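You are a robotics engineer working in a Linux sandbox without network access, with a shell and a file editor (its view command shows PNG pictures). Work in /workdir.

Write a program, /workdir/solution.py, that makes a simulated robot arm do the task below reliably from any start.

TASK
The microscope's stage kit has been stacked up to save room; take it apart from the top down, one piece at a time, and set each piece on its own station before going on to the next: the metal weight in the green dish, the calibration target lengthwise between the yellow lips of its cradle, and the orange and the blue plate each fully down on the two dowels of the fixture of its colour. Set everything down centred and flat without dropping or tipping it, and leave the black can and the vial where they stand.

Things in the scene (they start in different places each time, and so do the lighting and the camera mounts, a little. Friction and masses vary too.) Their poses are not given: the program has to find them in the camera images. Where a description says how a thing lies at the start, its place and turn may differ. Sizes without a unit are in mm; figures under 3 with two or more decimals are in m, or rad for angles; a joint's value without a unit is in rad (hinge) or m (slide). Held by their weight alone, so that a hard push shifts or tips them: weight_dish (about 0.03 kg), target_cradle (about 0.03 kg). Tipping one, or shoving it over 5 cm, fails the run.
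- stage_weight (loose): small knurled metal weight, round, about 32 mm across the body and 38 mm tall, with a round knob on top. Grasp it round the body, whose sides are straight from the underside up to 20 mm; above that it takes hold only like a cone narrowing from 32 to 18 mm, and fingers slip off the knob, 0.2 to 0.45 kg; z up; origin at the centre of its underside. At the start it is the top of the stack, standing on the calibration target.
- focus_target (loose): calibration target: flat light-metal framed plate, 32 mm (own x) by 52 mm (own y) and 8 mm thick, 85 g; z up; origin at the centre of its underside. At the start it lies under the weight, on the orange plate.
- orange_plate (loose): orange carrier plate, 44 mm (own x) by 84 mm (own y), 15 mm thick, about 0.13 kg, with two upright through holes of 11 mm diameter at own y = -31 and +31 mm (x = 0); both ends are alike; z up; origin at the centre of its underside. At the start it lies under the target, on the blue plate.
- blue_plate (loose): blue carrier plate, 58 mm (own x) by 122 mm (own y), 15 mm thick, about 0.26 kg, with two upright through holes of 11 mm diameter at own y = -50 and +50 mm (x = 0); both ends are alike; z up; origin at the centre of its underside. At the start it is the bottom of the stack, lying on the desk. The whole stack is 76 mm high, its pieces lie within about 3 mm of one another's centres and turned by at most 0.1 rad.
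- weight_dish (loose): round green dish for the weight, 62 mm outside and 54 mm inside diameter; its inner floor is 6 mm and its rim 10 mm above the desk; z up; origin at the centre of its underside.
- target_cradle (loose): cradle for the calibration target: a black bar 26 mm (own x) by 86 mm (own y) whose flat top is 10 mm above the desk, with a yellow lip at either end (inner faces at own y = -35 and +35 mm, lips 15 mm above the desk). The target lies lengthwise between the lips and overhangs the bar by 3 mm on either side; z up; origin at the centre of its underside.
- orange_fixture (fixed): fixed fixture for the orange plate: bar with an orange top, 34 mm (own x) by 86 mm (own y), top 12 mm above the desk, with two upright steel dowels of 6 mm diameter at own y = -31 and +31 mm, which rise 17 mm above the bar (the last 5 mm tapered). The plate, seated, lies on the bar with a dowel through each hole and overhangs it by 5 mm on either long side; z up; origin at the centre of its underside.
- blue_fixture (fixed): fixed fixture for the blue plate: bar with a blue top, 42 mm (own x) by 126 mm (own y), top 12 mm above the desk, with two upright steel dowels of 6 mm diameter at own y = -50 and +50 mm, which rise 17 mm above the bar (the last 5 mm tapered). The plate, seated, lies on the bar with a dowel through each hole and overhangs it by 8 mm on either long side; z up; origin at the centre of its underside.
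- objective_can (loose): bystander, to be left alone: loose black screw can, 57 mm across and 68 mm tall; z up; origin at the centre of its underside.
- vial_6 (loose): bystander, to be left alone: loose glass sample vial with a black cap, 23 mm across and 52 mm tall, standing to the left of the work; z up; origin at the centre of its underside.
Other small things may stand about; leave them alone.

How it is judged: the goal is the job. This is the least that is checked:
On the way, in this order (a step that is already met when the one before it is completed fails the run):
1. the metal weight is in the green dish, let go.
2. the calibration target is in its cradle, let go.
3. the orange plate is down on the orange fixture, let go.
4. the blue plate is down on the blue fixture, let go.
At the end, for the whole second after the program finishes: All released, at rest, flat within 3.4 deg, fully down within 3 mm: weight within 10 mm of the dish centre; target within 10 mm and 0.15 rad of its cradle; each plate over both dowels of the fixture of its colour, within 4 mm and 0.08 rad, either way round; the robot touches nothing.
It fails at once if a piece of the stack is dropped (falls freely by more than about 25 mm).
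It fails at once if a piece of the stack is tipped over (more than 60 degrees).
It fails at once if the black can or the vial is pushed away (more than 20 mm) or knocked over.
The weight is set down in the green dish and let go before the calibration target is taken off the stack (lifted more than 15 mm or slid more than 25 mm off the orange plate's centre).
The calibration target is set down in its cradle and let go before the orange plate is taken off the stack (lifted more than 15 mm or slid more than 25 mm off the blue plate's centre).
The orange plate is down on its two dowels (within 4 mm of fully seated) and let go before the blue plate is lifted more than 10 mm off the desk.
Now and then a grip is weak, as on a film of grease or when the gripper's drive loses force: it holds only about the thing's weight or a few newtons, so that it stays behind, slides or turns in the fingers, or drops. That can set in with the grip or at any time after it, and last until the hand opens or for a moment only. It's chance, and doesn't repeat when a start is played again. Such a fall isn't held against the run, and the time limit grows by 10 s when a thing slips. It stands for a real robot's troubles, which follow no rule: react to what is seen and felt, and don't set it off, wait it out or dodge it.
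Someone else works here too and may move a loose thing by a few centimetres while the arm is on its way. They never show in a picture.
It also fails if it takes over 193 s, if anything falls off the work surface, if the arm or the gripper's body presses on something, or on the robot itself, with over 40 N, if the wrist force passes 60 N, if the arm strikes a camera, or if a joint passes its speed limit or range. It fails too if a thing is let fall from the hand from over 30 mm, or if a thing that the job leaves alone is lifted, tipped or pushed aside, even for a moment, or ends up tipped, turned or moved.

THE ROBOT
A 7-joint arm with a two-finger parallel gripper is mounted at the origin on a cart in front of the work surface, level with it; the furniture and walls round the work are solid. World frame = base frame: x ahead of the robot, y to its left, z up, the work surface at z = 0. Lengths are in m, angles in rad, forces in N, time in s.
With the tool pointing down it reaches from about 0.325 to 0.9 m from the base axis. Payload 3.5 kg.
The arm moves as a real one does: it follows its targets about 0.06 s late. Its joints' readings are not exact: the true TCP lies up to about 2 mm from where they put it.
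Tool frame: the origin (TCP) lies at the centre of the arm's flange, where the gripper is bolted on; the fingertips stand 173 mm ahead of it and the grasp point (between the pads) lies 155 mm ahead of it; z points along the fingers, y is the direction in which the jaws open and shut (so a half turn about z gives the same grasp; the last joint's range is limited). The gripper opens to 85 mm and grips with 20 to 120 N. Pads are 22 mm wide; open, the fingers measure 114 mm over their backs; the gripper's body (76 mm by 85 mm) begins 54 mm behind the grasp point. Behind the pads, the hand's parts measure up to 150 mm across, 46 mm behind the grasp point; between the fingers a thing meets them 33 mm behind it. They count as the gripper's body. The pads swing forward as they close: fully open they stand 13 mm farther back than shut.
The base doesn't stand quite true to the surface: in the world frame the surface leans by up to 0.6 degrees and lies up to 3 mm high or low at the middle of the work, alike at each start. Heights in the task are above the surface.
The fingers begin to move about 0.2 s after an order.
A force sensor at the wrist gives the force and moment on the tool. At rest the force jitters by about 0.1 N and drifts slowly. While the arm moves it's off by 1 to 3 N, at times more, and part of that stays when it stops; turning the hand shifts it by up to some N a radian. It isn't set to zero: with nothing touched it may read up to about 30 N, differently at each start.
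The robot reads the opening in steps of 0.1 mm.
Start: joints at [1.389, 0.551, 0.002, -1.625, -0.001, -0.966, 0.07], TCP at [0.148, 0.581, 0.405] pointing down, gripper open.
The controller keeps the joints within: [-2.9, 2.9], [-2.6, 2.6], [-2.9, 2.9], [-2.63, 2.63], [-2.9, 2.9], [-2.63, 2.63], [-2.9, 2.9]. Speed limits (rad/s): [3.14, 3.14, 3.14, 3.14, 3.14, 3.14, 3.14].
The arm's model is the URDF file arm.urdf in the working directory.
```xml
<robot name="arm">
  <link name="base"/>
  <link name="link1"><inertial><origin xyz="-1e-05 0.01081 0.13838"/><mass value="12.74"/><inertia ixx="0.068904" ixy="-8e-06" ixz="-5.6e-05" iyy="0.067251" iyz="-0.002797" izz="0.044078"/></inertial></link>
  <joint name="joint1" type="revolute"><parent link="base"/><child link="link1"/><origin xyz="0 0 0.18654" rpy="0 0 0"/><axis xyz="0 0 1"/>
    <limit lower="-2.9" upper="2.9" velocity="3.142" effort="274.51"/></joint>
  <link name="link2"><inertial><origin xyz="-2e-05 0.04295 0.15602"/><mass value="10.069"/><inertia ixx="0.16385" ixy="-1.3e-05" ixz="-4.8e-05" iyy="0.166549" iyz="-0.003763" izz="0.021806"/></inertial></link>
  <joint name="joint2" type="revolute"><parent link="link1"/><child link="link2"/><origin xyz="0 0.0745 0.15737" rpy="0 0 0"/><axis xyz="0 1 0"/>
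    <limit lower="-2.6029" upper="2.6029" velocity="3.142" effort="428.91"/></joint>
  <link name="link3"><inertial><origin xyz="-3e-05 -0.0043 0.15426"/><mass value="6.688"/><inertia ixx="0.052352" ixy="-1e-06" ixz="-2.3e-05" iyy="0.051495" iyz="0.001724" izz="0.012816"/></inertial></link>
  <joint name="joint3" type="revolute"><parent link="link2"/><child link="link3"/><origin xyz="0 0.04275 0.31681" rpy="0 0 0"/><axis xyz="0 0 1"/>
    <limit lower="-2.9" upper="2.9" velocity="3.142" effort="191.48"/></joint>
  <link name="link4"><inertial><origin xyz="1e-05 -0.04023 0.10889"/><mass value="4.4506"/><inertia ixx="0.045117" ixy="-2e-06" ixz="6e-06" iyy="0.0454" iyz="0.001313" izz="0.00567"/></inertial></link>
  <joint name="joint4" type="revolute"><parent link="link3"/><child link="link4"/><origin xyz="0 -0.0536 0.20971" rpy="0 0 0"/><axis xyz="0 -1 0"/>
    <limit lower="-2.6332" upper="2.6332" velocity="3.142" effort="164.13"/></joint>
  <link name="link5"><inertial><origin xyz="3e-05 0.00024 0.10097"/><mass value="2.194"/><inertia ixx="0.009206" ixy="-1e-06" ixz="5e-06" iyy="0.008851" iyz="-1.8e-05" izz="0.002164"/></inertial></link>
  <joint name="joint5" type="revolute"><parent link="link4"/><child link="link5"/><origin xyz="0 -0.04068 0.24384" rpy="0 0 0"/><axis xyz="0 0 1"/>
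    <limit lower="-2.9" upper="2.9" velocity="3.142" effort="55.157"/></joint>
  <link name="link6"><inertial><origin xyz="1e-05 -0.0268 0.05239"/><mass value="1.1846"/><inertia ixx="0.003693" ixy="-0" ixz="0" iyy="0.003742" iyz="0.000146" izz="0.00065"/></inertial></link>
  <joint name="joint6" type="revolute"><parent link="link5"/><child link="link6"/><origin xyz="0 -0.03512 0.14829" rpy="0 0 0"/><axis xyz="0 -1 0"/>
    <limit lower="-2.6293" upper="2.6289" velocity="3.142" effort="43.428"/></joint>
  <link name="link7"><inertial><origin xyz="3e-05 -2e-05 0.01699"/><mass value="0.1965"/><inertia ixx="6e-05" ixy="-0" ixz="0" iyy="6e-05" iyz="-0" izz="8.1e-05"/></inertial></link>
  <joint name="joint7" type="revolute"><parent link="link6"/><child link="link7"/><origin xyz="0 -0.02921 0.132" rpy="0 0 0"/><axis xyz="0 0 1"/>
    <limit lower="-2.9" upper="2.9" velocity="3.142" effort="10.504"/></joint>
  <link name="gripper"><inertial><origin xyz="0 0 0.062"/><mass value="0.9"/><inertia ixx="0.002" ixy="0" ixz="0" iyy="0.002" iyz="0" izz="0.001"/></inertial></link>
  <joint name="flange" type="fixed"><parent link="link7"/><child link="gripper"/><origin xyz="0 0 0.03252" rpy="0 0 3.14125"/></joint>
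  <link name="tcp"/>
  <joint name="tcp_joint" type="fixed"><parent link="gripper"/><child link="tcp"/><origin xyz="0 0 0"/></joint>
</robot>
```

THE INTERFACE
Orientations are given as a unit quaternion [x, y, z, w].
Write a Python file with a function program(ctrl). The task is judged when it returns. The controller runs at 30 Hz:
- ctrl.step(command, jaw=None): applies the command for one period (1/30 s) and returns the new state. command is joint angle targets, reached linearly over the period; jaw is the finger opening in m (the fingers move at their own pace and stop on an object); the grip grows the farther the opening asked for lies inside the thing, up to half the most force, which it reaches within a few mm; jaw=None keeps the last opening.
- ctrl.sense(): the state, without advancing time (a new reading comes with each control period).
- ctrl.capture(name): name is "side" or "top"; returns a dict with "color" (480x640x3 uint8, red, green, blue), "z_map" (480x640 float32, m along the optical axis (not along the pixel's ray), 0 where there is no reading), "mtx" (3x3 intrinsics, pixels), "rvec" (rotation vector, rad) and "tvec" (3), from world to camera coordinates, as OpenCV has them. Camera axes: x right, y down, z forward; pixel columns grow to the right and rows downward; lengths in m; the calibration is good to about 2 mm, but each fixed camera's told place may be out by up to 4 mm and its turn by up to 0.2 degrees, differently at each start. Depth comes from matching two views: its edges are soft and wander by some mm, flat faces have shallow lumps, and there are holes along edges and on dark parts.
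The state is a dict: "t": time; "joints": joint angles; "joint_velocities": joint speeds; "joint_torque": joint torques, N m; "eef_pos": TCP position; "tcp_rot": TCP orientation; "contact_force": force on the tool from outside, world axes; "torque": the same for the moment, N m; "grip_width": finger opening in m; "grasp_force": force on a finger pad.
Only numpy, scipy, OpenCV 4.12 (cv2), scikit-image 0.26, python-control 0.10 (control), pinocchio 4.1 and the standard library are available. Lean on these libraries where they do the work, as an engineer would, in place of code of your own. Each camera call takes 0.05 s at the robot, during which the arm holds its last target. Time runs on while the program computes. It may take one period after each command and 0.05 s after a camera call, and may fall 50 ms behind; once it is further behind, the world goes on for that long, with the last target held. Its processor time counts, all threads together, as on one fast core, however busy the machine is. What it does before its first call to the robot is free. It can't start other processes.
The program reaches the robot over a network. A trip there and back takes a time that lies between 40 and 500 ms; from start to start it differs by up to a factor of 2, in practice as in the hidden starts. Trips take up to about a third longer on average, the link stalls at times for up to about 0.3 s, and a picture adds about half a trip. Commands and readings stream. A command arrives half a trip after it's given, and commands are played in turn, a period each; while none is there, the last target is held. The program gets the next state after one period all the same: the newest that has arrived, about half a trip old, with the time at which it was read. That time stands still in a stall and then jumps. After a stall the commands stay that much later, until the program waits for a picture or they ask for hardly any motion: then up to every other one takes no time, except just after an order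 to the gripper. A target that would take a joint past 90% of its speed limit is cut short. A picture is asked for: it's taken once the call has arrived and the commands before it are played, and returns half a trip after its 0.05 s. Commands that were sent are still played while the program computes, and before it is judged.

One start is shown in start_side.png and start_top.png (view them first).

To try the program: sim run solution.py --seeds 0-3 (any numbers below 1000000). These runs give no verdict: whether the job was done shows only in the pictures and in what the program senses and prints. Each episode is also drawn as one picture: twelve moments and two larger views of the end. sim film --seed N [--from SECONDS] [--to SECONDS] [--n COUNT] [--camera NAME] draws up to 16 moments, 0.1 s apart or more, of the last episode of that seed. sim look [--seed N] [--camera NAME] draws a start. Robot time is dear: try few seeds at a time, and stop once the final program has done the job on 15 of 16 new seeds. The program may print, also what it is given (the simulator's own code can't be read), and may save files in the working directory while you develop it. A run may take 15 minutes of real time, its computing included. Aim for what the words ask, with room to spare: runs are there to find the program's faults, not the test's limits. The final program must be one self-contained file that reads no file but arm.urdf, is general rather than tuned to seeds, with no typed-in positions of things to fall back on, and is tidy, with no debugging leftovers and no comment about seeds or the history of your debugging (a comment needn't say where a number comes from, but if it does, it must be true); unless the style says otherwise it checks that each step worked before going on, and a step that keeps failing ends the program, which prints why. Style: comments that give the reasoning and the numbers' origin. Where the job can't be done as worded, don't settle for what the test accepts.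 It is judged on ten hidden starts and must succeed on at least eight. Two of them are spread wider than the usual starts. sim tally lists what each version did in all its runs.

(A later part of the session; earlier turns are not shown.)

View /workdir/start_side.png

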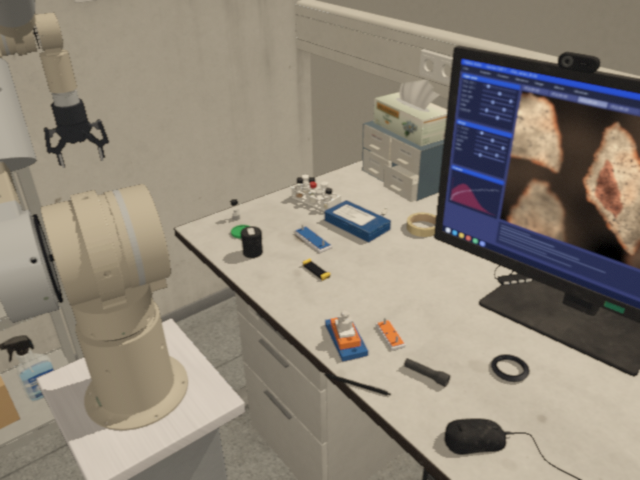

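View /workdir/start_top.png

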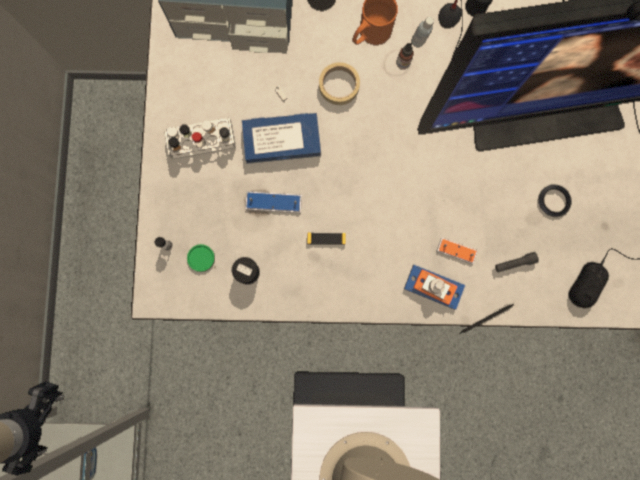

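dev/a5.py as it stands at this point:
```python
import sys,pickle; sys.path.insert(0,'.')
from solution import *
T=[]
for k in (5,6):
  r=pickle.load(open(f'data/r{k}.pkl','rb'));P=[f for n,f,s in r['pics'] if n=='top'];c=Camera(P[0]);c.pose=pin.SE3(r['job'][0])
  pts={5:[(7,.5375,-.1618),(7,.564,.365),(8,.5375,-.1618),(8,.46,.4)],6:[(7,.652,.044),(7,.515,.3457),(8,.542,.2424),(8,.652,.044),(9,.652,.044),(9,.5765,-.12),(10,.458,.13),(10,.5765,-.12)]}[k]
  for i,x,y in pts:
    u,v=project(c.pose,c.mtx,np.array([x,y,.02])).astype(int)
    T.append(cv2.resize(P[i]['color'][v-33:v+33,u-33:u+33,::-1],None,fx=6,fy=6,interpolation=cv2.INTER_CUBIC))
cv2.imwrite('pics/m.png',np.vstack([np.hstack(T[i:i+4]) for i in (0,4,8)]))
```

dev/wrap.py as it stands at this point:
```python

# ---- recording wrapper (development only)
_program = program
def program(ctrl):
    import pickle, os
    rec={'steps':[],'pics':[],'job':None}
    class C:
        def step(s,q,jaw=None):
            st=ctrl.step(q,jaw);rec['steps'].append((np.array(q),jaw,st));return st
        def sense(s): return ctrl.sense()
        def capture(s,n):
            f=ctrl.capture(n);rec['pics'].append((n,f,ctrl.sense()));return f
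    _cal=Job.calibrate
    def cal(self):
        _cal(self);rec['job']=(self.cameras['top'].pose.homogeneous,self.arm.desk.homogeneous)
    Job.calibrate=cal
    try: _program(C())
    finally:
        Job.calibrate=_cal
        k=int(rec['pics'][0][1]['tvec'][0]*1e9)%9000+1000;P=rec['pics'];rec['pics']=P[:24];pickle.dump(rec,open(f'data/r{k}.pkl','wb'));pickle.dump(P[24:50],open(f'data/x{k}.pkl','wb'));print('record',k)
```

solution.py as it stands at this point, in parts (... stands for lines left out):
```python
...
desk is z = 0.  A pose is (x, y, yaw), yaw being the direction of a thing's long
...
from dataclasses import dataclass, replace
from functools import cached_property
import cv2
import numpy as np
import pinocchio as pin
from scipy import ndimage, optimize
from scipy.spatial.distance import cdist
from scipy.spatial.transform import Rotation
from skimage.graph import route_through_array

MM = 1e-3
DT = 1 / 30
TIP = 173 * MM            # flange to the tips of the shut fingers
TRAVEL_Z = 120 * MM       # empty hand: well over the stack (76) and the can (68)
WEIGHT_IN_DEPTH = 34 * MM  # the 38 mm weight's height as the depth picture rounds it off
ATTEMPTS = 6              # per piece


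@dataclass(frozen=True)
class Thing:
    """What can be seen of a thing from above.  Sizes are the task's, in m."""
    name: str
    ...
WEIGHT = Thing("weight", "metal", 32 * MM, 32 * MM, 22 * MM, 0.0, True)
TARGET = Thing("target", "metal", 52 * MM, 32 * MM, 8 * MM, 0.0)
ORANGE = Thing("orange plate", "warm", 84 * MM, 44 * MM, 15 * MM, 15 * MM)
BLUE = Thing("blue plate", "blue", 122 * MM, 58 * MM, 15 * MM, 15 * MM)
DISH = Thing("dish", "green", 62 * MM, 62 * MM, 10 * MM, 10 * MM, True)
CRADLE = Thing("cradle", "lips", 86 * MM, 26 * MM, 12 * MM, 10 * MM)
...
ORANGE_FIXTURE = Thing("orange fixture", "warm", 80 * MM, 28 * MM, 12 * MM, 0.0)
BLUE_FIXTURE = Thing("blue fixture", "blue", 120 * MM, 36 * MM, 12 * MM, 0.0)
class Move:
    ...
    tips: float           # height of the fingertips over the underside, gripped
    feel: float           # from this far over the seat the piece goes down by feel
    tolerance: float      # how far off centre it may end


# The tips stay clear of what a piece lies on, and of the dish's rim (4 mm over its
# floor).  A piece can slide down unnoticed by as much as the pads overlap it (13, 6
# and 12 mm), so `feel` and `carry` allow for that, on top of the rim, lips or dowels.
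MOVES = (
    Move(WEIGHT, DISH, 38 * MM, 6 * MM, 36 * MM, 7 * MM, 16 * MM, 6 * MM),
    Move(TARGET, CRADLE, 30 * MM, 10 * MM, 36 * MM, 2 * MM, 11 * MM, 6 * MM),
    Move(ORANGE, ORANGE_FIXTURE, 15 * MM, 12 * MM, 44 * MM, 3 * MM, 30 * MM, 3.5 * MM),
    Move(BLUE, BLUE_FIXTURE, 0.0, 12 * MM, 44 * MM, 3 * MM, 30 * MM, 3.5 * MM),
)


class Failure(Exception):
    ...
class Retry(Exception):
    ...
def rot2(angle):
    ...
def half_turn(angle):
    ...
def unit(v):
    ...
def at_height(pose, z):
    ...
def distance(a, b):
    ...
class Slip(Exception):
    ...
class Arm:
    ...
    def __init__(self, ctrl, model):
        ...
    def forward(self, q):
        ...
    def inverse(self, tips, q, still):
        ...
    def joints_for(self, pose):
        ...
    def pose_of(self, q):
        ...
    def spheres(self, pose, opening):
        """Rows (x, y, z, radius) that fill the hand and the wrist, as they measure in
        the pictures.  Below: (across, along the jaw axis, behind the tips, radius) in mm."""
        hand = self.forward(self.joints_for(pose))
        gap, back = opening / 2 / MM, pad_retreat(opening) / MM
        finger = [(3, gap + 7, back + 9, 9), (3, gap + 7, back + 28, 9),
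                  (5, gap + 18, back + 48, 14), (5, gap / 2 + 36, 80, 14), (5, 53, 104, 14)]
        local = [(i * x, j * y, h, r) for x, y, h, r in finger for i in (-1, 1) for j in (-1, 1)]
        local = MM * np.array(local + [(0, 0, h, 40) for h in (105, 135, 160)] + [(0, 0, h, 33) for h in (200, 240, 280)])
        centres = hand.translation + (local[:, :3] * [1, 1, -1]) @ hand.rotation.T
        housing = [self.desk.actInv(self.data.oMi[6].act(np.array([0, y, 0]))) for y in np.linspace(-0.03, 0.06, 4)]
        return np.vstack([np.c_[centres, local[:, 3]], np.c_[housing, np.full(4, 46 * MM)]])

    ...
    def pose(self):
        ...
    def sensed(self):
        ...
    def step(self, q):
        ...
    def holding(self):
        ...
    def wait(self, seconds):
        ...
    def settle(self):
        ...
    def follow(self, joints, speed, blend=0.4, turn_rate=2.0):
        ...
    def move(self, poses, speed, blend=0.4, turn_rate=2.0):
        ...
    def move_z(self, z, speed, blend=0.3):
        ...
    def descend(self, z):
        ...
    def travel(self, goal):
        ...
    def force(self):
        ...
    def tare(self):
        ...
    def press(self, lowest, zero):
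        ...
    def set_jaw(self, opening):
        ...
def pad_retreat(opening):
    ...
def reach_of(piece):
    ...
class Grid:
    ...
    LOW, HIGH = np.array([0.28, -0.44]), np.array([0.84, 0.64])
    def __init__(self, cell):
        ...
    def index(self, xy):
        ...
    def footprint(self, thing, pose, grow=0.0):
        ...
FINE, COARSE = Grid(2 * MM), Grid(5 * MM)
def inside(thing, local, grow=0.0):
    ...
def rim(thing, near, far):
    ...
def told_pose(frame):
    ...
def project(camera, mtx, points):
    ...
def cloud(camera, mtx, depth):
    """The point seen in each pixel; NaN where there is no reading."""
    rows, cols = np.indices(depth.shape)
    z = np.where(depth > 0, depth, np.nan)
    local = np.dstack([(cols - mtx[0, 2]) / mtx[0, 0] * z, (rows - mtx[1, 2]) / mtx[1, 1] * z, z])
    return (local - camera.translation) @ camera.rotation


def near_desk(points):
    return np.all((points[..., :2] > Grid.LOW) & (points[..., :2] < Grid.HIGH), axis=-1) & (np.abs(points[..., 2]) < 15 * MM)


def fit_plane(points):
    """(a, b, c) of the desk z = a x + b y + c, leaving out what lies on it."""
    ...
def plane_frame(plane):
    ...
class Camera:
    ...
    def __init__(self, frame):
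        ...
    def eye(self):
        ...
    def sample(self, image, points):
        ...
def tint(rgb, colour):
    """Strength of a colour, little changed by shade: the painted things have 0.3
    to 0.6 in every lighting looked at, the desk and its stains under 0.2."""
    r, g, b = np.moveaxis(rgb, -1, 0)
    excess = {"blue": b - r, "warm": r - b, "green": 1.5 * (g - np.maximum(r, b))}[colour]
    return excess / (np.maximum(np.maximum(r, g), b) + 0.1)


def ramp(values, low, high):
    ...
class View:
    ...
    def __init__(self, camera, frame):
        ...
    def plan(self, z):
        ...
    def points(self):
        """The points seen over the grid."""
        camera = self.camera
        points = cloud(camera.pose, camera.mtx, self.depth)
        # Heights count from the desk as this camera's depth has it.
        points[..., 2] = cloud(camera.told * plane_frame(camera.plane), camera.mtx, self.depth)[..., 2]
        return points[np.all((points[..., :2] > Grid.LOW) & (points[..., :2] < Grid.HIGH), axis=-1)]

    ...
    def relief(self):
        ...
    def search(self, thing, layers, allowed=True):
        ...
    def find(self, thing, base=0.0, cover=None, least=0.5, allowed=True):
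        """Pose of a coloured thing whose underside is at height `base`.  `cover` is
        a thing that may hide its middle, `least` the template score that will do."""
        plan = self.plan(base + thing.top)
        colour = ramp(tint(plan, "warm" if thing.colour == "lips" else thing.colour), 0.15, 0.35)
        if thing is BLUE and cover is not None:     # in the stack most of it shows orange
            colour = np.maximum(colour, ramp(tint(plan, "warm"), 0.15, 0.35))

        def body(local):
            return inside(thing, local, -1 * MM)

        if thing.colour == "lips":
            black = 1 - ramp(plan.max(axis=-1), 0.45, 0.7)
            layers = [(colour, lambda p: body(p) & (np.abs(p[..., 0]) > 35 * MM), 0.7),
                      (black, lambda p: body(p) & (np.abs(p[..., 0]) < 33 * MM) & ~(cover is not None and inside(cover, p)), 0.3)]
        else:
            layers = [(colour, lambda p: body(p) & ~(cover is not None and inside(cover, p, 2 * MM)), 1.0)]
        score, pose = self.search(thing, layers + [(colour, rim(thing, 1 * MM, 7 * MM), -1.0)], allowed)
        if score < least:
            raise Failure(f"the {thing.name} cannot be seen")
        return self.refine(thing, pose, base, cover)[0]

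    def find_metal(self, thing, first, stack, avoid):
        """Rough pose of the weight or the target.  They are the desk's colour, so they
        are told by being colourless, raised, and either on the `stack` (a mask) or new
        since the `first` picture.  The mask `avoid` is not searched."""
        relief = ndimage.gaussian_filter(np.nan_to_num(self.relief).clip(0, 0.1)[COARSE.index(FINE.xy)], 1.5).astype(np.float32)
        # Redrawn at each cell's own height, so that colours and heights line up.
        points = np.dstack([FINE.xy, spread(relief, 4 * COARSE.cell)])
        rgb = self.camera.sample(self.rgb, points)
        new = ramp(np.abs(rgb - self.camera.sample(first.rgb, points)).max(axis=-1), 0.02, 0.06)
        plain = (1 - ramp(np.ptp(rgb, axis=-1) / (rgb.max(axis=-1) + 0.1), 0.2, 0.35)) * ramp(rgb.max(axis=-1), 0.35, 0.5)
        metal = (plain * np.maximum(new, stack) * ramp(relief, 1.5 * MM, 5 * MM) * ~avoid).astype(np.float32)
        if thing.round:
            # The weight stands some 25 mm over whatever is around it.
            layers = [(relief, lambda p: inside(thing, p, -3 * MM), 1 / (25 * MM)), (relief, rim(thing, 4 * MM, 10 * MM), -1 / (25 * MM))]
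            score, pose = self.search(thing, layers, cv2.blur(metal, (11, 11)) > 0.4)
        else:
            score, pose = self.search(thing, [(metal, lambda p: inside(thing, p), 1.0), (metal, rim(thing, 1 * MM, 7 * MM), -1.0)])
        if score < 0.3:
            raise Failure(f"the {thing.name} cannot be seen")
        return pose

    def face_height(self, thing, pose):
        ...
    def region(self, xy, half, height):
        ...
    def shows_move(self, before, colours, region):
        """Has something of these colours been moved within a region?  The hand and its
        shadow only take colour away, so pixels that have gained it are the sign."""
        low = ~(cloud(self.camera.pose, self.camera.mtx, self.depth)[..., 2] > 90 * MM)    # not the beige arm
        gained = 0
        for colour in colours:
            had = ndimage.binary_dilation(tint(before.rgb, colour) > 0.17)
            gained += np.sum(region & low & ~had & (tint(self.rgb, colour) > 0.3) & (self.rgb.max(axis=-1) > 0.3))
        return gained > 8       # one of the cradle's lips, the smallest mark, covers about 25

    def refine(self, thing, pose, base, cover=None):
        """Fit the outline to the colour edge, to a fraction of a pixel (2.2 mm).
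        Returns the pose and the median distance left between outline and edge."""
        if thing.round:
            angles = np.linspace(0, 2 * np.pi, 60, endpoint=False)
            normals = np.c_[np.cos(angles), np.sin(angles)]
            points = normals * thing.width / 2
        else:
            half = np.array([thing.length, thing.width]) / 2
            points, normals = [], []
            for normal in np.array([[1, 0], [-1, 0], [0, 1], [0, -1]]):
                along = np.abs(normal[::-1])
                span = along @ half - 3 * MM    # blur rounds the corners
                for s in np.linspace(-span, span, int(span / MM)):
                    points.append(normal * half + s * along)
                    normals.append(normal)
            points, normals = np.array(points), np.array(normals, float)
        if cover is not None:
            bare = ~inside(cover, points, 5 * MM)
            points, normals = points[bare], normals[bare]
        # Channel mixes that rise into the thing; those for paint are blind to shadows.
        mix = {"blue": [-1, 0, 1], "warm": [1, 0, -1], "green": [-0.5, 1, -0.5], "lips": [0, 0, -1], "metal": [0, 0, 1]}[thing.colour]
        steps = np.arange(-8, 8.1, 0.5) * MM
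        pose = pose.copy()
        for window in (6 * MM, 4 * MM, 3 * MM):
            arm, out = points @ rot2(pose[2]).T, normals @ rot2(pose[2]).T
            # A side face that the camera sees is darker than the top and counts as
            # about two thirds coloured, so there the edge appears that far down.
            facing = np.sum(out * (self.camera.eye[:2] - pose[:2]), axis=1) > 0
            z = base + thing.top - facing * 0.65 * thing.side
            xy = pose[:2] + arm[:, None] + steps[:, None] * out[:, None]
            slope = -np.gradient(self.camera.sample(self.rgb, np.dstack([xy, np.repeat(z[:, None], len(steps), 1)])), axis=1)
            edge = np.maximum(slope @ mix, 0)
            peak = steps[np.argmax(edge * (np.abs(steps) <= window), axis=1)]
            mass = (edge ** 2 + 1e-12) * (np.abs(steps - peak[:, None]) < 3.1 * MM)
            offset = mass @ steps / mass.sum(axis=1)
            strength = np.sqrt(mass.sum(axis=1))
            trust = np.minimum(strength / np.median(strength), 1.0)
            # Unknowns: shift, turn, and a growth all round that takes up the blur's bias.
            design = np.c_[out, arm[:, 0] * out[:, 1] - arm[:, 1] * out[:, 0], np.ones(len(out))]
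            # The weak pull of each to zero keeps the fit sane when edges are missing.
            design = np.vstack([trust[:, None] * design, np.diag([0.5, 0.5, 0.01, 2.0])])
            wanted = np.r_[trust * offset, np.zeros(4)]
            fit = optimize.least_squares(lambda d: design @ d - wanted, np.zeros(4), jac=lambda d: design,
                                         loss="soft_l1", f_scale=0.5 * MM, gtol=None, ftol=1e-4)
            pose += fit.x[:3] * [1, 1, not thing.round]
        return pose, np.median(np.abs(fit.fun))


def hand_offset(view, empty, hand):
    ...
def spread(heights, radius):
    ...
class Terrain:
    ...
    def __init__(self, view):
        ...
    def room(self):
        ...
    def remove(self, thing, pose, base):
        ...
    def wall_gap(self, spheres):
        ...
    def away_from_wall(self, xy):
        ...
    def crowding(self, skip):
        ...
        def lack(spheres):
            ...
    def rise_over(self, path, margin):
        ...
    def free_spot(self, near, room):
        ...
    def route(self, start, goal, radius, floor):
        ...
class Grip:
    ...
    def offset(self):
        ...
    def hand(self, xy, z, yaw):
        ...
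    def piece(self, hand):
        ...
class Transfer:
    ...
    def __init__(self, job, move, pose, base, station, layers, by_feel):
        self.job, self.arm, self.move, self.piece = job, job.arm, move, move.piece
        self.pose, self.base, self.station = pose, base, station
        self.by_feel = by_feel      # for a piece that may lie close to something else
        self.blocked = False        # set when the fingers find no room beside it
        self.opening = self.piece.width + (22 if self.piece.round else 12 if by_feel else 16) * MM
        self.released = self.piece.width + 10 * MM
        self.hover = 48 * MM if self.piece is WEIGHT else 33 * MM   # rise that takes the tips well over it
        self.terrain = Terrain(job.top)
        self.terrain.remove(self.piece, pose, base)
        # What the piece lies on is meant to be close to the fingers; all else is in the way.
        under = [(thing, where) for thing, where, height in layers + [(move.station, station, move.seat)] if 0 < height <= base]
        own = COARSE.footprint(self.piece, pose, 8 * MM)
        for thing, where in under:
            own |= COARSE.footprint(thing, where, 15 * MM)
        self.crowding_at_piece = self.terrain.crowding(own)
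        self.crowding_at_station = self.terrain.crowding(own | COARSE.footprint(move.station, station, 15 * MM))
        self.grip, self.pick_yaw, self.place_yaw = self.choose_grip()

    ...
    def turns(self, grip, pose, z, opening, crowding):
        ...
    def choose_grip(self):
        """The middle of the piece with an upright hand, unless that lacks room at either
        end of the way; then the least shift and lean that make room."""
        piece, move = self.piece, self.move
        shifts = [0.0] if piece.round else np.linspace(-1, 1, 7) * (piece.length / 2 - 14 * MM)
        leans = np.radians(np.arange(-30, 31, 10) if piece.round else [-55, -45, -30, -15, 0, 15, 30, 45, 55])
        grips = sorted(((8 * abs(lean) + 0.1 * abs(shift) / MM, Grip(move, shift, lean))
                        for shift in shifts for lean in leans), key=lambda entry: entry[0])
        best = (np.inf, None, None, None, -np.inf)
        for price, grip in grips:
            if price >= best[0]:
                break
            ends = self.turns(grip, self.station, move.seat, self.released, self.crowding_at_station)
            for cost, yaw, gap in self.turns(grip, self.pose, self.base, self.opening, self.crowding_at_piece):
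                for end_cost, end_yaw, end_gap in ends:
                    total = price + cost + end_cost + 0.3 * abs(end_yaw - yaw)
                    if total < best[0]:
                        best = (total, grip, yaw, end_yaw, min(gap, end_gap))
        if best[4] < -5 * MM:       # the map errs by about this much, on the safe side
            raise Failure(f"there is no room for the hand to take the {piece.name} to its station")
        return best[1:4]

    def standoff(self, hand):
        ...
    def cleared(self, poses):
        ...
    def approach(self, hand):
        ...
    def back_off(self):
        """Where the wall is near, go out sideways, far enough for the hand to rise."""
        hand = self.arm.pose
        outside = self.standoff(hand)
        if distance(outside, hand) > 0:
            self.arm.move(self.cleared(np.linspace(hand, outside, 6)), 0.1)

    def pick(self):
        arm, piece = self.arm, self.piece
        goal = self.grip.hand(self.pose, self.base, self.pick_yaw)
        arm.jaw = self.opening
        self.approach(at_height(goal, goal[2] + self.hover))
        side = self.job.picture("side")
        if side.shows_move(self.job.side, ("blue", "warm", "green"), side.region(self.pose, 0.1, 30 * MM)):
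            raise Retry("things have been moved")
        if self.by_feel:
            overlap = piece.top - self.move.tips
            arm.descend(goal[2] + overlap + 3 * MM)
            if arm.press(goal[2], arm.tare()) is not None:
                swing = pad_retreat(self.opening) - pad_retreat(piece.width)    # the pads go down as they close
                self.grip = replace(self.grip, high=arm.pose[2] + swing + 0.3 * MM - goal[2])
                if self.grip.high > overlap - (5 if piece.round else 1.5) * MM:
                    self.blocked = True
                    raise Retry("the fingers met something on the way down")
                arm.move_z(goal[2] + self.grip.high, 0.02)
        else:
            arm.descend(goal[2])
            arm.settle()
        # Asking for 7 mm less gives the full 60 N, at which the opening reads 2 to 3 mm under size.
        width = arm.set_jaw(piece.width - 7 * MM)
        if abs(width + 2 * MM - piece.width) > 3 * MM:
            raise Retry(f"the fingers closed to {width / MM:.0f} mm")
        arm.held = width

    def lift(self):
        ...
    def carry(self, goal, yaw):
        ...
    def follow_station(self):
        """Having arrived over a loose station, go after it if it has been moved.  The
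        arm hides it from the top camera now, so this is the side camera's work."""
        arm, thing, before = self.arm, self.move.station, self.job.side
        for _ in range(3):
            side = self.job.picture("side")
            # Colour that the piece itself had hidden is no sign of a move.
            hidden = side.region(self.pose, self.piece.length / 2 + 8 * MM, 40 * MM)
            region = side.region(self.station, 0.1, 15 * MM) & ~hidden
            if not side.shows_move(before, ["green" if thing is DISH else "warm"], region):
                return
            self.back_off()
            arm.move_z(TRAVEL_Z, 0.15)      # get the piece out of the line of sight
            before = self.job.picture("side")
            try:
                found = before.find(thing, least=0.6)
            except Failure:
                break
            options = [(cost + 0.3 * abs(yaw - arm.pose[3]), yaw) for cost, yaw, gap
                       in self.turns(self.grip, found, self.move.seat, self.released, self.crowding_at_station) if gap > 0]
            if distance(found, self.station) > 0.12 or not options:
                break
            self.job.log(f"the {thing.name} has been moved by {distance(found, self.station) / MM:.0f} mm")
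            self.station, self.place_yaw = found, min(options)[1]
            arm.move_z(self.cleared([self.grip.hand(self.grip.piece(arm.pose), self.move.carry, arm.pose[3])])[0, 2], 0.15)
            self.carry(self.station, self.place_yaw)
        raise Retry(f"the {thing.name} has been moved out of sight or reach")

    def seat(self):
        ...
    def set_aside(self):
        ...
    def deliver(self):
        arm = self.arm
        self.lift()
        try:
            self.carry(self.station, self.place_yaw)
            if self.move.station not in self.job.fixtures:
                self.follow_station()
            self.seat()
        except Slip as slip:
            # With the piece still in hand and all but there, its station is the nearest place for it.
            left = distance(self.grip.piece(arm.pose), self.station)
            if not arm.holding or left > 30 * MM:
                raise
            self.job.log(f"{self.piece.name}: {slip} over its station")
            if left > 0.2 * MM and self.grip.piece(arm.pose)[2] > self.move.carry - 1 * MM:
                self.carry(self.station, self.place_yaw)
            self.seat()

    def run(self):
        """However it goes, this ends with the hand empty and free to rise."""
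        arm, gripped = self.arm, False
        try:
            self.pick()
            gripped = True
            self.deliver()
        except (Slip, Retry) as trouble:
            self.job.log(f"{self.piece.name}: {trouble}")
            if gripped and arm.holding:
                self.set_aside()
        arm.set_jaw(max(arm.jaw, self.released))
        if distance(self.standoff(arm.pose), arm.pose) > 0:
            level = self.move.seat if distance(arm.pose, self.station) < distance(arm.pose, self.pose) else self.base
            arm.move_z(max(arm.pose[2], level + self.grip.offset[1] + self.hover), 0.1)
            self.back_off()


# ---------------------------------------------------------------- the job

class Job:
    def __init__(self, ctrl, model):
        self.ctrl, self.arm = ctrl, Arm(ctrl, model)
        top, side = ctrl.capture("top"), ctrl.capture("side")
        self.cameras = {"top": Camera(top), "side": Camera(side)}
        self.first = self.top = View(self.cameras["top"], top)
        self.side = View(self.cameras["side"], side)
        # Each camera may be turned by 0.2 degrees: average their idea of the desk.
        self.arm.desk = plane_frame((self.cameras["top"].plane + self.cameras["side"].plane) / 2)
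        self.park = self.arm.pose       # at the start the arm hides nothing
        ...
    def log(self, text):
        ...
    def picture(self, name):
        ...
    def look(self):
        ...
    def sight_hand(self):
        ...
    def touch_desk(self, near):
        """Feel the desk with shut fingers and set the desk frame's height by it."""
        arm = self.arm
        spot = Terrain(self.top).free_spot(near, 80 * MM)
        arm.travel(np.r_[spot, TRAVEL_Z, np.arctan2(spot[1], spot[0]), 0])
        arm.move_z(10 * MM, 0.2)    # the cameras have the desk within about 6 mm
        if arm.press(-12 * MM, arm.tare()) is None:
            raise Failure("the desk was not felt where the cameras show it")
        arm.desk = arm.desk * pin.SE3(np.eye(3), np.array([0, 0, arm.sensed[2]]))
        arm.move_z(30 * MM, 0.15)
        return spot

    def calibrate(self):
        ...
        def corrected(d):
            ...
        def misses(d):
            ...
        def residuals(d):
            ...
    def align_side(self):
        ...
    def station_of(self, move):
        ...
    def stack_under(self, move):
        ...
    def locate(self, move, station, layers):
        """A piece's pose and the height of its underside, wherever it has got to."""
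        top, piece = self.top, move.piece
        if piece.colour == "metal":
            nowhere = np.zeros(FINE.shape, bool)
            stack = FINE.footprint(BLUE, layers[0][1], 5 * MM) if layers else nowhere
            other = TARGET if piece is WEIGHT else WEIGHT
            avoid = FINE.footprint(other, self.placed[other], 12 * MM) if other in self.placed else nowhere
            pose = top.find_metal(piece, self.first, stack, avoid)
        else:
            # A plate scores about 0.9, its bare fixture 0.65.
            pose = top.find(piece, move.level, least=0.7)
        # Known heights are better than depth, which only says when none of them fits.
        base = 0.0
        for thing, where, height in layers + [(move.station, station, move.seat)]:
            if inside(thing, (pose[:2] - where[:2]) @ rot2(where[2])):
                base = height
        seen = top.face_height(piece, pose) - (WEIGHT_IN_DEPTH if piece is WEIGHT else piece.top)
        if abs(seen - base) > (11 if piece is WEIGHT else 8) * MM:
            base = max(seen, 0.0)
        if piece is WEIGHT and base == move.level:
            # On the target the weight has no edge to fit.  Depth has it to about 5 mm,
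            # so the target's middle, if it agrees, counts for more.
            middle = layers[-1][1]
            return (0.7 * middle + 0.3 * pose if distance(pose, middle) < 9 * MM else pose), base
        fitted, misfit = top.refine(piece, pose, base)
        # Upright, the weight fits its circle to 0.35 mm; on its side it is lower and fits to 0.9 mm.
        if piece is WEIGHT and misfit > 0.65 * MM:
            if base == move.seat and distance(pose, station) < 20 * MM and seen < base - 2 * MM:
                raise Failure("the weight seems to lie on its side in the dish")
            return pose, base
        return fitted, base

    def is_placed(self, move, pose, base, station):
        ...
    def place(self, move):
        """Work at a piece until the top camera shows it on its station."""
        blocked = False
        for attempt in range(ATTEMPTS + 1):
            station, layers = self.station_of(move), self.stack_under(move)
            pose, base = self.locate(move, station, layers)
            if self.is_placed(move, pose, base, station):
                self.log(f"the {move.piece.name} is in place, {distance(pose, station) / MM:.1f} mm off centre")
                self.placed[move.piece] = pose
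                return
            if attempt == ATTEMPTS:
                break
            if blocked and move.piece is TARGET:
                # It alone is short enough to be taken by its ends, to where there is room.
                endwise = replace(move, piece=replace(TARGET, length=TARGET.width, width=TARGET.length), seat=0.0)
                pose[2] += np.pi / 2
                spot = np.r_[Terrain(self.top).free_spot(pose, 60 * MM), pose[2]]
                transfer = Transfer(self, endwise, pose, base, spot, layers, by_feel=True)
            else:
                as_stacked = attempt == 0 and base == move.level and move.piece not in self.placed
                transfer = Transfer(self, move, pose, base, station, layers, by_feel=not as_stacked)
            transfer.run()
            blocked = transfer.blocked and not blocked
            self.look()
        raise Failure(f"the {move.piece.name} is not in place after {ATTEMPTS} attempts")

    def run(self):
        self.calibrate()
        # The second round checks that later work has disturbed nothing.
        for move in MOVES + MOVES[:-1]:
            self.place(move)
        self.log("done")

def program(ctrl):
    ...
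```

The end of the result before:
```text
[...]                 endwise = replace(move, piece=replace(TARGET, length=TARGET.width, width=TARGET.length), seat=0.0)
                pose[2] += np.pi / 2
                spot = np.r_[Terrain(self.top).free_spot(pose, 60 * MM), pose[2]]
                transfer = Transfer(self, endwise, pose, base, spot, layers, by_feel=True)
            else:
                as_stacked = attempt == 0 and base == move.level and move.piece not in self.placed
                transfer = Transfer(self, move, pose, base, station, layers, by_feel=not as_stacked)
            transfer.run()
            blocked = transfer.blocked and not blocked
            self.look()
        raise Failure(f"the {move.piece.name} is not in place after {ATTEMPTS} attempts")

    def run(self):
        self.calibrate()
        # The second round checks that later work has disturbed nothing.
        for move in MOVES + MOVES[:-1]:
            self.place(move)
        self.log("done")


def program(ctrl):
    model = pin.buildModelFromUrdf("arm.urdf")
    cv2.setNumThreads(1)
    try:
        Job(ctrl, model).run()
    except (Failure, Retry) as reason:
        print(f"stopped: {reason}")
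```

```bash
cd /workdir; python - <<'E'
s=open('solution.py').read()
def rep(a,b):
    global s
    assert s.count(a)==1,(a,s.count(a)); s=s.replace(a,b)
def cut(a,b,new):
    global s
    i=s.index(a);j=s.index(b,i);s=s[:i]+new+s[j:]
rep('''TIP = 173 * MM            # flange to the tips of the shut fingers
TRAVEL_Z = 120 * MM       # empty hand: well over the stack (76) and the can (68)
WEIGHT_IN_DEPTH = 34 * MM  # the 38 mm weight's height as the depth picture rounds it off
ATTEMPTS = 6              # per piece''','''TIP = 173 * MM              # flange to the tips of the shut fingers
TRAVEL_Z = 120 * MM         # empty hand: well over the stack (76) and the can (68)
WEIGHT_IN_DEPTH = 34 * MM   # the 38 mm weight's height as the depth picture rounds it off
ATTEMPTS = 6                # per piece; at 12 to 25 s each, more would not fit in the time''')
rep("7 * MM, 16 * MM, 6 * MM)","7 * MM, 17 * MM, 6 * MM)")
rep('''# and 12 mm), so `feel` and `carry` allow for that, on top of the rim, lips or dowels.''','''# and 12 mm), so `feel` and `carry` allow for that, on top of the rim, lips or dowels.
# The tolerances lie well inside the task's 10 mm, and between the plates' 2.5 mm of
# play on the dowels and the task's 4 mm.''')
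rep("arm.move_z(10 * MM, 0.2)    # the cameras have the desk within about 6 mm\n        if arm.press(-12 * MM","arm.move_z(10 * MM, 0.2)    # the cameras' heights may be several mm out\n        if arm.press(-15 * MM")
rep("the map errs by about this much, on the safe side","the map is only good to one cell")
rep("one of the cradle's lips, the smallest mark, covers about 25","well under the size of a cradle's lip, the smallest mark")
rep('''the painted things have 0.3
    to 0.6 in every lighting looked at, the desk and its stains under 0.2."""''','''the painted things measure 0.4
    to 0.6 in lightings of any tint, the desk's stains about 0.2 at most."""''')
rep('''        fitted, misfit = top.refine(piece, pose, base)
''','''        # Depth may put the weight too far out for the fit to catch its edge: try the dish's middle too.
        starts = [pose, station] if piece is WEIGHT and base == move.seat else [pose]
        fitted, misfit = min((top.refine(piece, start, base) for start in starts), key=lambda fit: fit[1])
''')
# alarms
rep("        self.blocked = False        # set when the fingers find no room beside it\n","        self.blocked = False        # set when the fingers find no room beside it\n        self.alarmed = False        # set when the side camera says that things have been moved\n")
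rep("    def pick(self):\n","    def pick(self, watch):\n")
cut('''        side = self.job.picture("side")
        if side.shows_move(self.job.side''',"        if self.by_feel:",'''        if watch:
            side = self.job.picture("side")
            self.alarmed = side.shows_move(self.job.side, ("blue", "warm", "green"), side.region(self.pose, 0.1, 30 * MM))
            if self.alarmed:
                raise Retry("things have been moved")
''')
rep('''    def run(self):
        """However it goes, this ends with the hand empty and free to rise."""''','''    def run(self, watch):
        """However it goes, this ends with the hand empty and free to rise.  With
        `watch`, a last picture checks that the piece is still where it was seen."""''')
rep("self.pick()","self.pick(watch)")
rep('''            self.job.log(f"the {thing.name} has been moved by {distance(found, self.station) / MM:.0f} mm")
''','''            shift = distance(found, self.station)
            self.job.log(f"the {thing.name} has been moved by {shift / MM:.0f} mm")
''')
rep('''            self.carry(self.station, self.place_yaw)
        raise Retry''','''            self.carry(self.station, self.place_yaw)
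            if shift < 4 * MM:      # no more than this camera's error: it was only the light
                return
        raise Retry''')
rep('''        blocked = False
        for attempt''','''        blocked, last = False, None
        for attempt''')
rep('''            transfer.run()
            blocked = transfer.blocked and not blocked
''','''            # If the side camera gave alarm and the piece had not moved, it would only do so again.
            transfer.run(watch=not (last and last.alarmed and distance(last.pose, pose) < 2 * MM))
            blocked, last = transfer.blocked and not blocked, transfer
''')
# long lines
rep('''    return np.all((points[..., :2] > Grid.LOW) & (points[..., :2] < Grid.HIGH), axis=-1) & (np.abs(points[..., 2]) < 15 * MM)''','''    return over_grid(points) & (np.abs(points[..., 2]) < 15 * MM)''')
rep("def near_desk(points):",'''def over_grid(points):
    return np.all((points[..., :2] > Grid.LOW) & (points[..., :2] < Grid.HIGH), axis=-1)


def near_desk(points):''')
rep("points[np.all((points[..., :2] > Grid.LOW) & (points[..., :2] < Grid.HIGH), axis=-1)]","points[over_grid(points)]")
cut("        def body(local):","        score, pose = self.search(thing, layers + [",'''        def body(local):
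            shown = inside(thing, local, -1 * MM)
            return shown if cover is None else shown & ~inside(cover, local, 2 * MM)

        layers = [(colour, body, 1.0)]
        if thing.colour == "lips":
            black = 1 - ramp(plan.max(axis=-1), 0.45, 0.7)
            layers = [(colour, lambda p: body(p) & (np.abs(p[..., 0]) > 35 * MM), 0.7),
                      (black, lambda p: body(p) & (np.abs(p[..., 0]) < 33 * MM), 0.3)]
''')
rep("        relief = ndimage.gaussian_filter(np.nan_to_num(self.relief).clip(0, 0.1)[COARSE.index(FINE.xy)], 1.5).astype(np.float32)\n","        relief = np.nan_to_num(self.relief).clip(0, 0.1)[COARSE.index(FINE.xy)]\n        relief = ndimage.gaussian_filter(relief, 1.5).astype(np.float32)\n")
rep("        plain = (1 - ramp(np.ptp(rgb, axis=-1) / (rgb.max(axis=-1) + 0.1), 0.2, 0.35)) * ramp(rgb.max(axis=-1), 0.35, 0.5)\n","        brightness = rgb.max(axis=-1)\n        plain = (1 - ramp(np.ptp(rgb, axis=-1) / (brightness + 0.1), 0.2, 0.35)) * ramp(brightness, 0.35, 0.5)\n")
rep("1 / (25 * MM)), (relief, rim","1 / (25 * MM)),\n                      (relief, rim")
rep("            score, pose = self.search(thing, [(metal, lambda p: inside(thing, p), 1.0), (metal, rim(thing, 1 * MM, 7 * MM), -1.0)])","            layers = [(metal, lambda p: inside(thing, p), 1.0), (metal, rim(thing, 1 * MM, 7 * MM), -1.0)]\n            score, pose = self.search(thing, layers)")
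rep('''"green": [-0.5, 1, -0.5], "lips"''','''"green": [-0.5, 1, -0.5],\n               "lips"''')
rep("            slope = -np.gradient(self.camera.sample(self.rgb, np.dstack([xy, np.repeat(z[:, None], len(steps), 1)])), axis=1)\n            edge = np.maximum(slope @ mix, 0)","            profiles = self.camera.sample(self.rgb, np.dstack([xy, np.repeat(z[:, None], len(steps), 1)]))\n            edge = np.maximum(-np.gradient(profiles @ mix, axis=1), 0)")
rep("        under = [(thing, where) for thing, where, height in layers + [(move.station, station, move.seat)] if 0 < height <= base]\n","")
rep('''        for thing, where in under:
            own |= COARSE''','''        for thing, where, height in layers + [(move.station, station, move.seat)]:
            if 0 < height <= base:
                own |= COARSE''')
rep('''        local = MM * np.array(local + [(0, 0, h, 40) for h in (105, 135, 160)] + [(0, 0, h, 33) for h in (200, 240, 280)])''','''        body = [(0, 0, h, 40) for h in (105, 135, 160)] + [(0, 0, h, 33) for h in (200, 240, 280)]
        local = MM * np.array(local + body)''')
open('solution.py','w').write(s)
E
awk 'length>122{print FNR": "$0}' solution.py; sed -n '/    def cleared/,/    def seat/p' solution.py; python -m pyflakes solution.py 2>&1 | head -3
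cat > dev/a9.py <<'E'
import pickle,sys,glob,os;sys.path.insert(0,'.')
from solution import *
T=[]
for k in (2647,1644,5569,7338,1876,7858,6437,5415):
    r=pickle.load(open(f'data/r{k}.pkl','rb'));P=r['pics']+(pickle.load(open(f'data/x{k}.pkl','rb')) if os.path.exists(f'data/x{k}.pkl') else [])
    P=[f for n,f,s in P if n=='top'];d=np.abs(P[0]['color'].astype(int)-P[-1]['color']).max(-1)
    T.append(np.clip(d*4,0,255).astype(np.uint8)[100:340,120:600])
    c=Camera(P[0]);print(k,round((r['job'][1][2,3]-c.plane[2])*1e3,1))
cv2.imwrite('pics/m.png',np.vstack([np.hstack(T[:4]),np.hstack(T[4:])]))
E
python dev/a9.py
```

View /workdir/pics/m.png

```text
548:         corners = np.array([[xy[0] + dx, xy[1] + dy, z] for dx in (-half, half) for dy in (-half, half) for z in (0, height)])
827:             if min(self.terrain.wall_gap(self.arm.spheres(p, self.opening)) for p in (high, high * [1, 1, 1, 1, 0])) > 25 * MM:
928:                        in self.turns(self.grip, found, self.move.seat, self.released, self.crowding_at_station) if gap > 0]
934:             arm.move_z(self.cleared([self.grip.hand(self.grip.piece(arm.pose), self.move.carry, arm.pose[3])])[0, 2], 0.15)
1066:                 q = arm.inverse(frame, np.array([bearing - 0.5 * lean, 0.7, 0.1 + 0.3 * lean, -2.0, 1.5 * lean, -0.7, 0]), 2)
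    def cleared(self, poses):
        """A path of hand poses, raised where the hand would come within 12 mm of a low thing."""
        poses = np.array(poses)
        spheres = np.array([self.arm.spheres(p, max(self.arm.jaw, self.piece.width)) for p in poses])
        z = ndimage.maximum_filter1d(poses[:, 2] + self.terrain.rise_over(spheres, 12 * MM), 3)
        spheres[..., 2] += (z - poses[:, 2])[:, None]
        poses[:, 2] = z
        if self.terrain.wall_gap(np.vstack(spheres)) < -8 * MM:
            raise Retry("the way is blocked")
        return poses

    # -- moving

    def approach(self, hand):
        """Bring the empty hand to a pose; near the wall it comes in sideways and slowly."""
        outside = self.standoff(hand)
        if distance(outside, hand) == 0:
            self.arm.travel(hand)
            return
        path = self.cleared(np.linspace(outside, hand, 6))
        self.arm.travel(path[0])
        self.arm.move(np.vstack([path[1:], hand]), 0.1)

    def back_off(self):
        """Where the wall is near, go out sideways, far enough for the hand to rise."""
        hand = self.arm.pose
        outside = self.standoff(hand)
        if distance(outside, hand) > 0:
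            self.arm.move(self.cleared(np.linspace(hand, outside, 6)), 0.1)

    def pick(self, watch):
        arm, piece = self.arm, self.piece
        goal = self.grip.hand(self.pose, self.base, self.pick_yaw)
        arm.jaw = self.opening
        self.approach(at_height(goal, goal[2] + self.hover))
        if watch:
            side = self.job.picture("side")
            self.alarmed = side.shows_move(self.job.side, ("blue", "warm", "green"), side.region(self.pose, 0.1, 30 * MM))
            if self.alarmed:
                raise Retry("things have been moved")
        if self.by_feel:
            overlap = piece.top - self.move.tips
            arm.descend(goal[2] + overlap + 3 * MM)
            if arm.press(goal[2], arm.tare()) is not None:
                swing = pad_retreat(self.opening) - pad_retreat(piece.width)    # the pads go down as they close
                self.grip = replace(self.grip, high=arm.pose[2] + swing + 0.3 * MM - goal[2])
                if self.grip.high > overlap - (5 if piece.round else 1.5) * MM:
                    self.blocked = True
                    raise Retry("the fingers met something on the way down")
                arm.move_z(goal[2] + self.grip.high, 0.02)
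        else:
            arm.descend(goal[2])
            arm.settle()
        # Asking for 7 mm less gives the full 60 N, at which the opening reads 2 to 3 mm under size.
        width = arm.set_jaw(piece.width - 7 * MM)
        if abs(width + 2 * MM - piece.width) > 3 * MM:
            raise Retry(f"the fingers closed to {width / MM:.0f} mm")
        arm.held = width

    def lift(self):
        """Rise until the pads would be off a piece that stayed behind, and let the
        readings catch up, so that such a piece is not dragged off the stack."""
        self.arm.move_z(self.arm.pose[2] + self.piece.top - self.move.tips + 7 * MM, 0.06)
        self.arm.settle()

    def carry(self, goal, yaw):
        """Take the piece to above `goal`; the weight slowly, since it topples easily if it falls."""
        arm = self.arm
        start = arm.pose
        route = self.terrain.route(self.grip.piece(start), goal, reach_of(self.piece), self.move.carry)
        # Turn on the part of the way that is far from the wall.
        turned = np.cumsum(np.r_[0, ramp(self.terrain.to_wall[COARSE.index(route[1:])], 0.09, 0.2) + 1e-3])
        yaws = start[3] + (yaw - start[3]) * turned / turned[-1]
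        path = self.cleared([self.grip.hand(point, point[2], turn) for point, turn in zip(route, yaws)])
        if path[0, 2] > start[2] + 2 * MM:
            arm.move_z(path[0, 2], 0.08)
        arm.move(path[1:], 0.13 if self.piece is WEIGHT else 0.2, 0.5, turn_rate=1.0)

    def follow_station(self):
        """Having arrived over a loose station, go after it if it has been moved.  The
        arm hides it from the top camera now, so this is the side camera's work."""
        arm, thing, before = self.arm, self.move.station, self.job.side
        for _ in range(3):
            side = self.job.picture("side")
            # Colour that the piece itself had hidden is no sign of a move.
            hidden = side.region(self.pose, self.piece.length / 2 + 8 * MM, 40 * MM)
            region = side.region(self.station, 0.1, 15 * MM) & ~hidden
            if not side.shows_move(before, ["green" if thing is DISH else "warm"], region):
                return
            self.back_off()
            arm.move_z(TRAVEL_Z, 0.15)      # get the piece out of the line of sight
            before = self.job.picture("side")
            try:
                found = before.find(thing, least=0.6)
            except Failure:
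                break
            options = [(cost + 0.3 * abs(yaw - arm.pose[3]), yaw) for cost, yaw, gap
                       in self.turns(self.grip, found, self.move.seat, self.released, self.crowding_at_station) if gap > 0]
            if distance(found, self.station) > 0.12 or not options:
                break
            shift = distance(found, self.station)
            self.job.log(f"the {thing.name} has been moved by {shift / MM:.0f} mm")
            self.station, self.place_yaw = found, min(options)[1]
            arm.move_z(self.cleared([self.grip.hand(self.grip.piece(arm.pose), self.move.carry, arm.pose[3])])[0, 2], 0.15)
            self.carry(self.station, self.place_yaw)
            if shift < 4 * MM:      # no more than this camera's error: it was only the light
                return
        raise Retry(f"the {thing.name} has been moved out of sight or reach")

    def seat(self):
2647 -5.0
1644 -5.3
5569 -9.2
7338 -5.1
1876 -0.5
7858 -3.6
6437 1.2
5415 0.8
```

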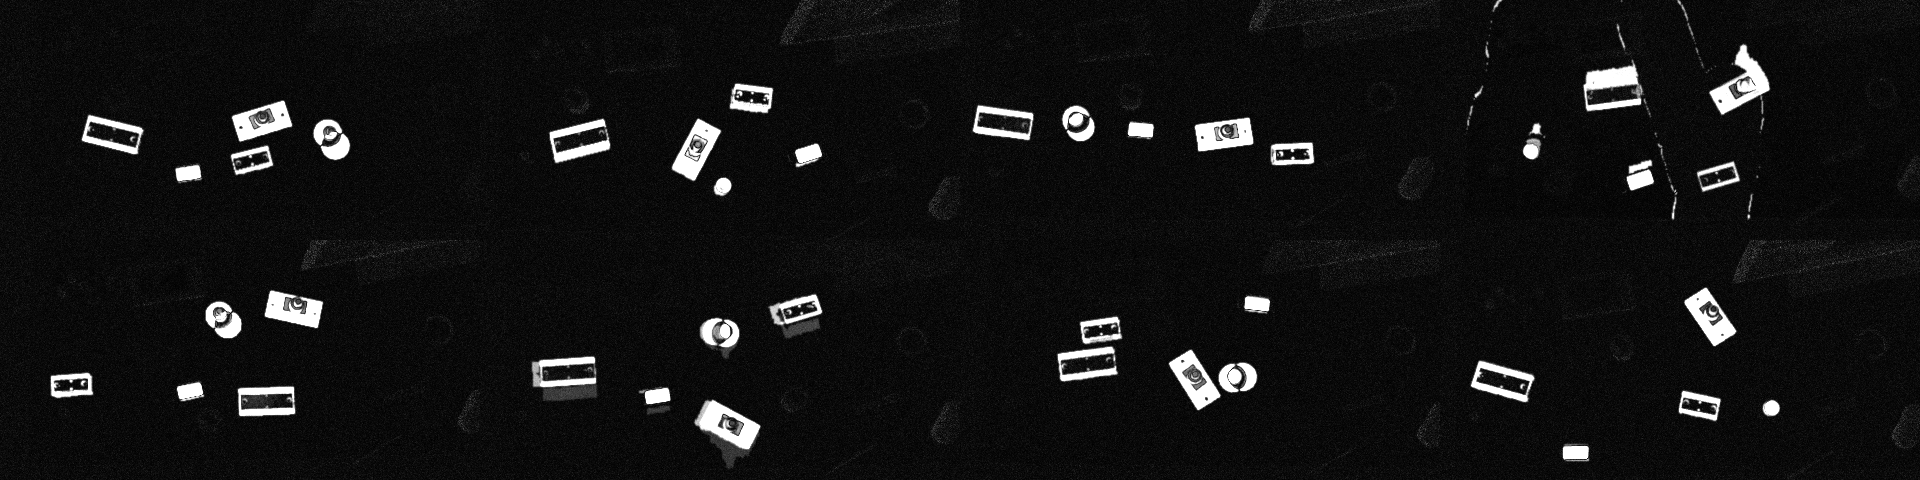

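```bash
cd /workdir; python - <<'E'
s=open('solution.py').read()
def rep(a,b):
    global s
    assert s.count(a)==1,(a,s.count(a)); s=s.replace(a,b)
rep("[[xy[0] + dx, xy[1] + dy, z] for dx in (-half, half) for dy","[[xy[0] + dx, xy[1] + dy, z]\n                            for dx in (-half, half) for dy")
rep("            if min(self.terrain.wall_gap(self.arm.spheres(p, self.opening)) for p in (high, high * [1, 1, 1, 1, 0])) > 25 * MM:","            upright = np.r_[high[:4], 0.0]\n            if min(self.terrain.wall_gap(self.arm.spheres(p, self.opening)) for p in (high, upright)) > 25 * MM:")
rep('''            options = [(cost + 0.3 * abs(yaw - arm.pose[3]), yaw) for cost, yaw, gap
                       in self.turns(self.grip, found, self.move.seat, self.released, self.crowding_at_station) if gap > 0]
            if distance(found, self.station) > 0.12 or not options:
                break
            shift = distance(found, self.station)
''','''            turns = self.turns(self.grip, found, self.move.seat, self.released, self.crowding_at_station)
            options = [(cost + 0.3 * abs(yaw - arm.pose[3]), yaw) for cost, yaw, gap in turns if gap > 0]
            shift = distance(found, self.station)
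            if shift > 0.12 or not options:     # things are moved by a few cm: farther off it is something else
                break
''')
rep("            arm.move_z(self.cleared([self.grip.hand(self.grip.piece(arm.pose), self.move.carry, arm.pose[3])])[0, 2], 0.15)\n","            low = at_height(arm.pose, self.move.carry + self.grip.offset[1])\n            arm.move(self.cleared([low]), 0.15)\n")
rep("no more than this camera's error: it was only the light","no more than this camera's error: a false alarm")
rep("                q = arm.inverse(frame, np.array([bearing - 0.5 * lean, 0.7, 0.1 + 0.3 * lean, -2.0, 1.5 * lean, -0.7, 0]), 2)","                guess = np.array([bearing - 0.5 * lean, 0.7, 0.1 + 0.3 * lean, -2.0, 1.5 * lean, -0.7, 0])\n                q = arm.inverse(frame, guess, 2)")
rep("class Job:\n",'class Job:\n    """Calibration, seeing where things are, and the order of the work."""\n\n')
open('solution.py','w').write(s)
E
grep -n "print(" solution.py; sim run solution.py --seeds 1000-1003
```

```text
352:    def footprint(self, thing, pose, grow=0.0):
544:        return np.nanmedian(self.relief[COARSE.footprint(thing, pose, -7 * MM)])
672:        own = COARSE.footprint(thing, pose, 15 * MM)
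773:        own = COARSE.footprint(self.piece, pose, 8 * MM)
776:                own |= COARSE.footprint(thing, where, 15 * MM)
778:        self.crowding_at_station = self.terrain.crowding(own | COARSE.footprint(move.station, station, 15 * MM))
1041:        print(f"{self.arm.state['t']:6.1f} s  {text}")
1161:        elsewhere = ~np.any([FINE.footprint(*fixture) for fixture in self.fixtures.items()], axis=0)
1175:            stack = FINE.footprint(BLUE, layers[0][1], 5 * MM) if layers else nowhere
1177:            avoid = FINE.footprint(other, self.placed[other], 12 * MM) if other in self.placed else nowhere
1256:        print(f"stopped: {reason}")
seed 1000: ran (95.5 s, 7.35 s of it while the program computed)
  peaks (forces smoothed over 0.04 s; joint_speed as a share of its limit): {'wrist_N': 17.5, 'joint_speed': 0.64}; upsets: ['weight_dish was moved 30 mm at 1.3 s']
  printed:
      22.0 s  camera fitted to the hand within 0.3 mm
      40.8 s  the weight is in place, 0.9 mm off centre
      55.0 s  the target is in place, 1.1 mm off centre
      74.2 s  the orange plate is in place, 0.5 mm off centre
      92.9 s  the blue plate is in place, 0.9 mm off centre
      92.9 s  the weight is in place, 0.9 mm off centre
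      92.9 s  the target is in place, 1.1 mm off centre
      92.9 s  the orange plate is in place, 0.5 mm off centre
      92.9 s  done
seed 1001: ran (93.54 s, 8.46 s of it while the program computed)
  peaks (forces smoothed over 0.04 s; joint_speed as a share of its limit): {'wrist_N': 56.58, 'joint_speed': 0.64}; upsets: ['weight_dish was moved 31 mm at 4.5 s']
  printed:
      18.4 s  camera fitted to the hand within 0.4 mm
      36.2 s  the weight is in place, 0.9 mm off centre
      42.5 s  target: the fingers closed to 26 mm
      59.5 s  the target is in place, 0.3 mm off centre
      76.0 s  the orange plate is in place, 0.8 mm off centre
      91.0 s  the blue plate is in place, 0.2 mm off centre
      91.0 s  the weight is in place, 0.9 mm off centre
      91.0 s  the target is in place, 0.3 mm off centre
      91.0 s  the orange plate is in place, 0.7 mm off centre
      91.0 s  done
seed 1002: ran (120.51 s, 8.15 s of it while the program computed)
  peaks (forces smoothed over 0.04 s; joint_speed as a share of its limit): {'wrist_N': 17.4, 'joint_speed': 0.65}
  printed:
      21.7 s  camera fitted to the hand within 0.2 mm
      44.1 s  the weight is in place, 0.5 mm off centre
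      59.5 s  the target is in place, 0.9 mm off centre
      85.2 s  the orange plate is in place, 1.0 mm off centre
      89.6 s  blue plate: the grip gave way
     117.9 s  the blue plate is in place, 0.1 mm off centre
     117.9 s  the weight is in place, 0.5 mm off centre
     117.9 s  the target is in place, 0.8 mm off centre
     117.9 s  the orange plate is in place, 1.0 mm off centre
     117.9 s  done
seed 1003: ran (101.3 s, 7.67 s of it while the program computed)
  peaks (forces smoothed over 0.04 s; joint_speed as a share of its limit): {'wrist_N': 22.12, 'joint_speed': 0.65}; upsets: ['weight_dish was moved 34 mm at 2.0 s']
  printed:
      22.8 s  camera fitted to the hand within 0.2 mm
      42.4 s  the weight is in place, 1.1 mm off centre
      59.4 s  the target is in place, 0.3 mm off centre
      78.8 s  the orange plate is in place, 0.8 mm off centre
      98.7 s  the blue plate is in place, 0.6 mm off centre
      98.7 s  the weight is in place, 1.0 mm off centre
      98.7 s  the target is in place, 0.4 mm off centre
      98.7 s  the orange plate is in place, 0.8 mm off centre
      98.7 s  done
seed 1000 drawn, picture: /workdir/pics/film_45_1000.png
seed 1001 drawn, picture: /workdir/pics/film_45_1001.png
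seed 1002 drawn, picture: /workdir/pics/film_45_1002.png
seed 1003 drawn, picture: /workdir/pics/film_45_1003.png
4 run
```

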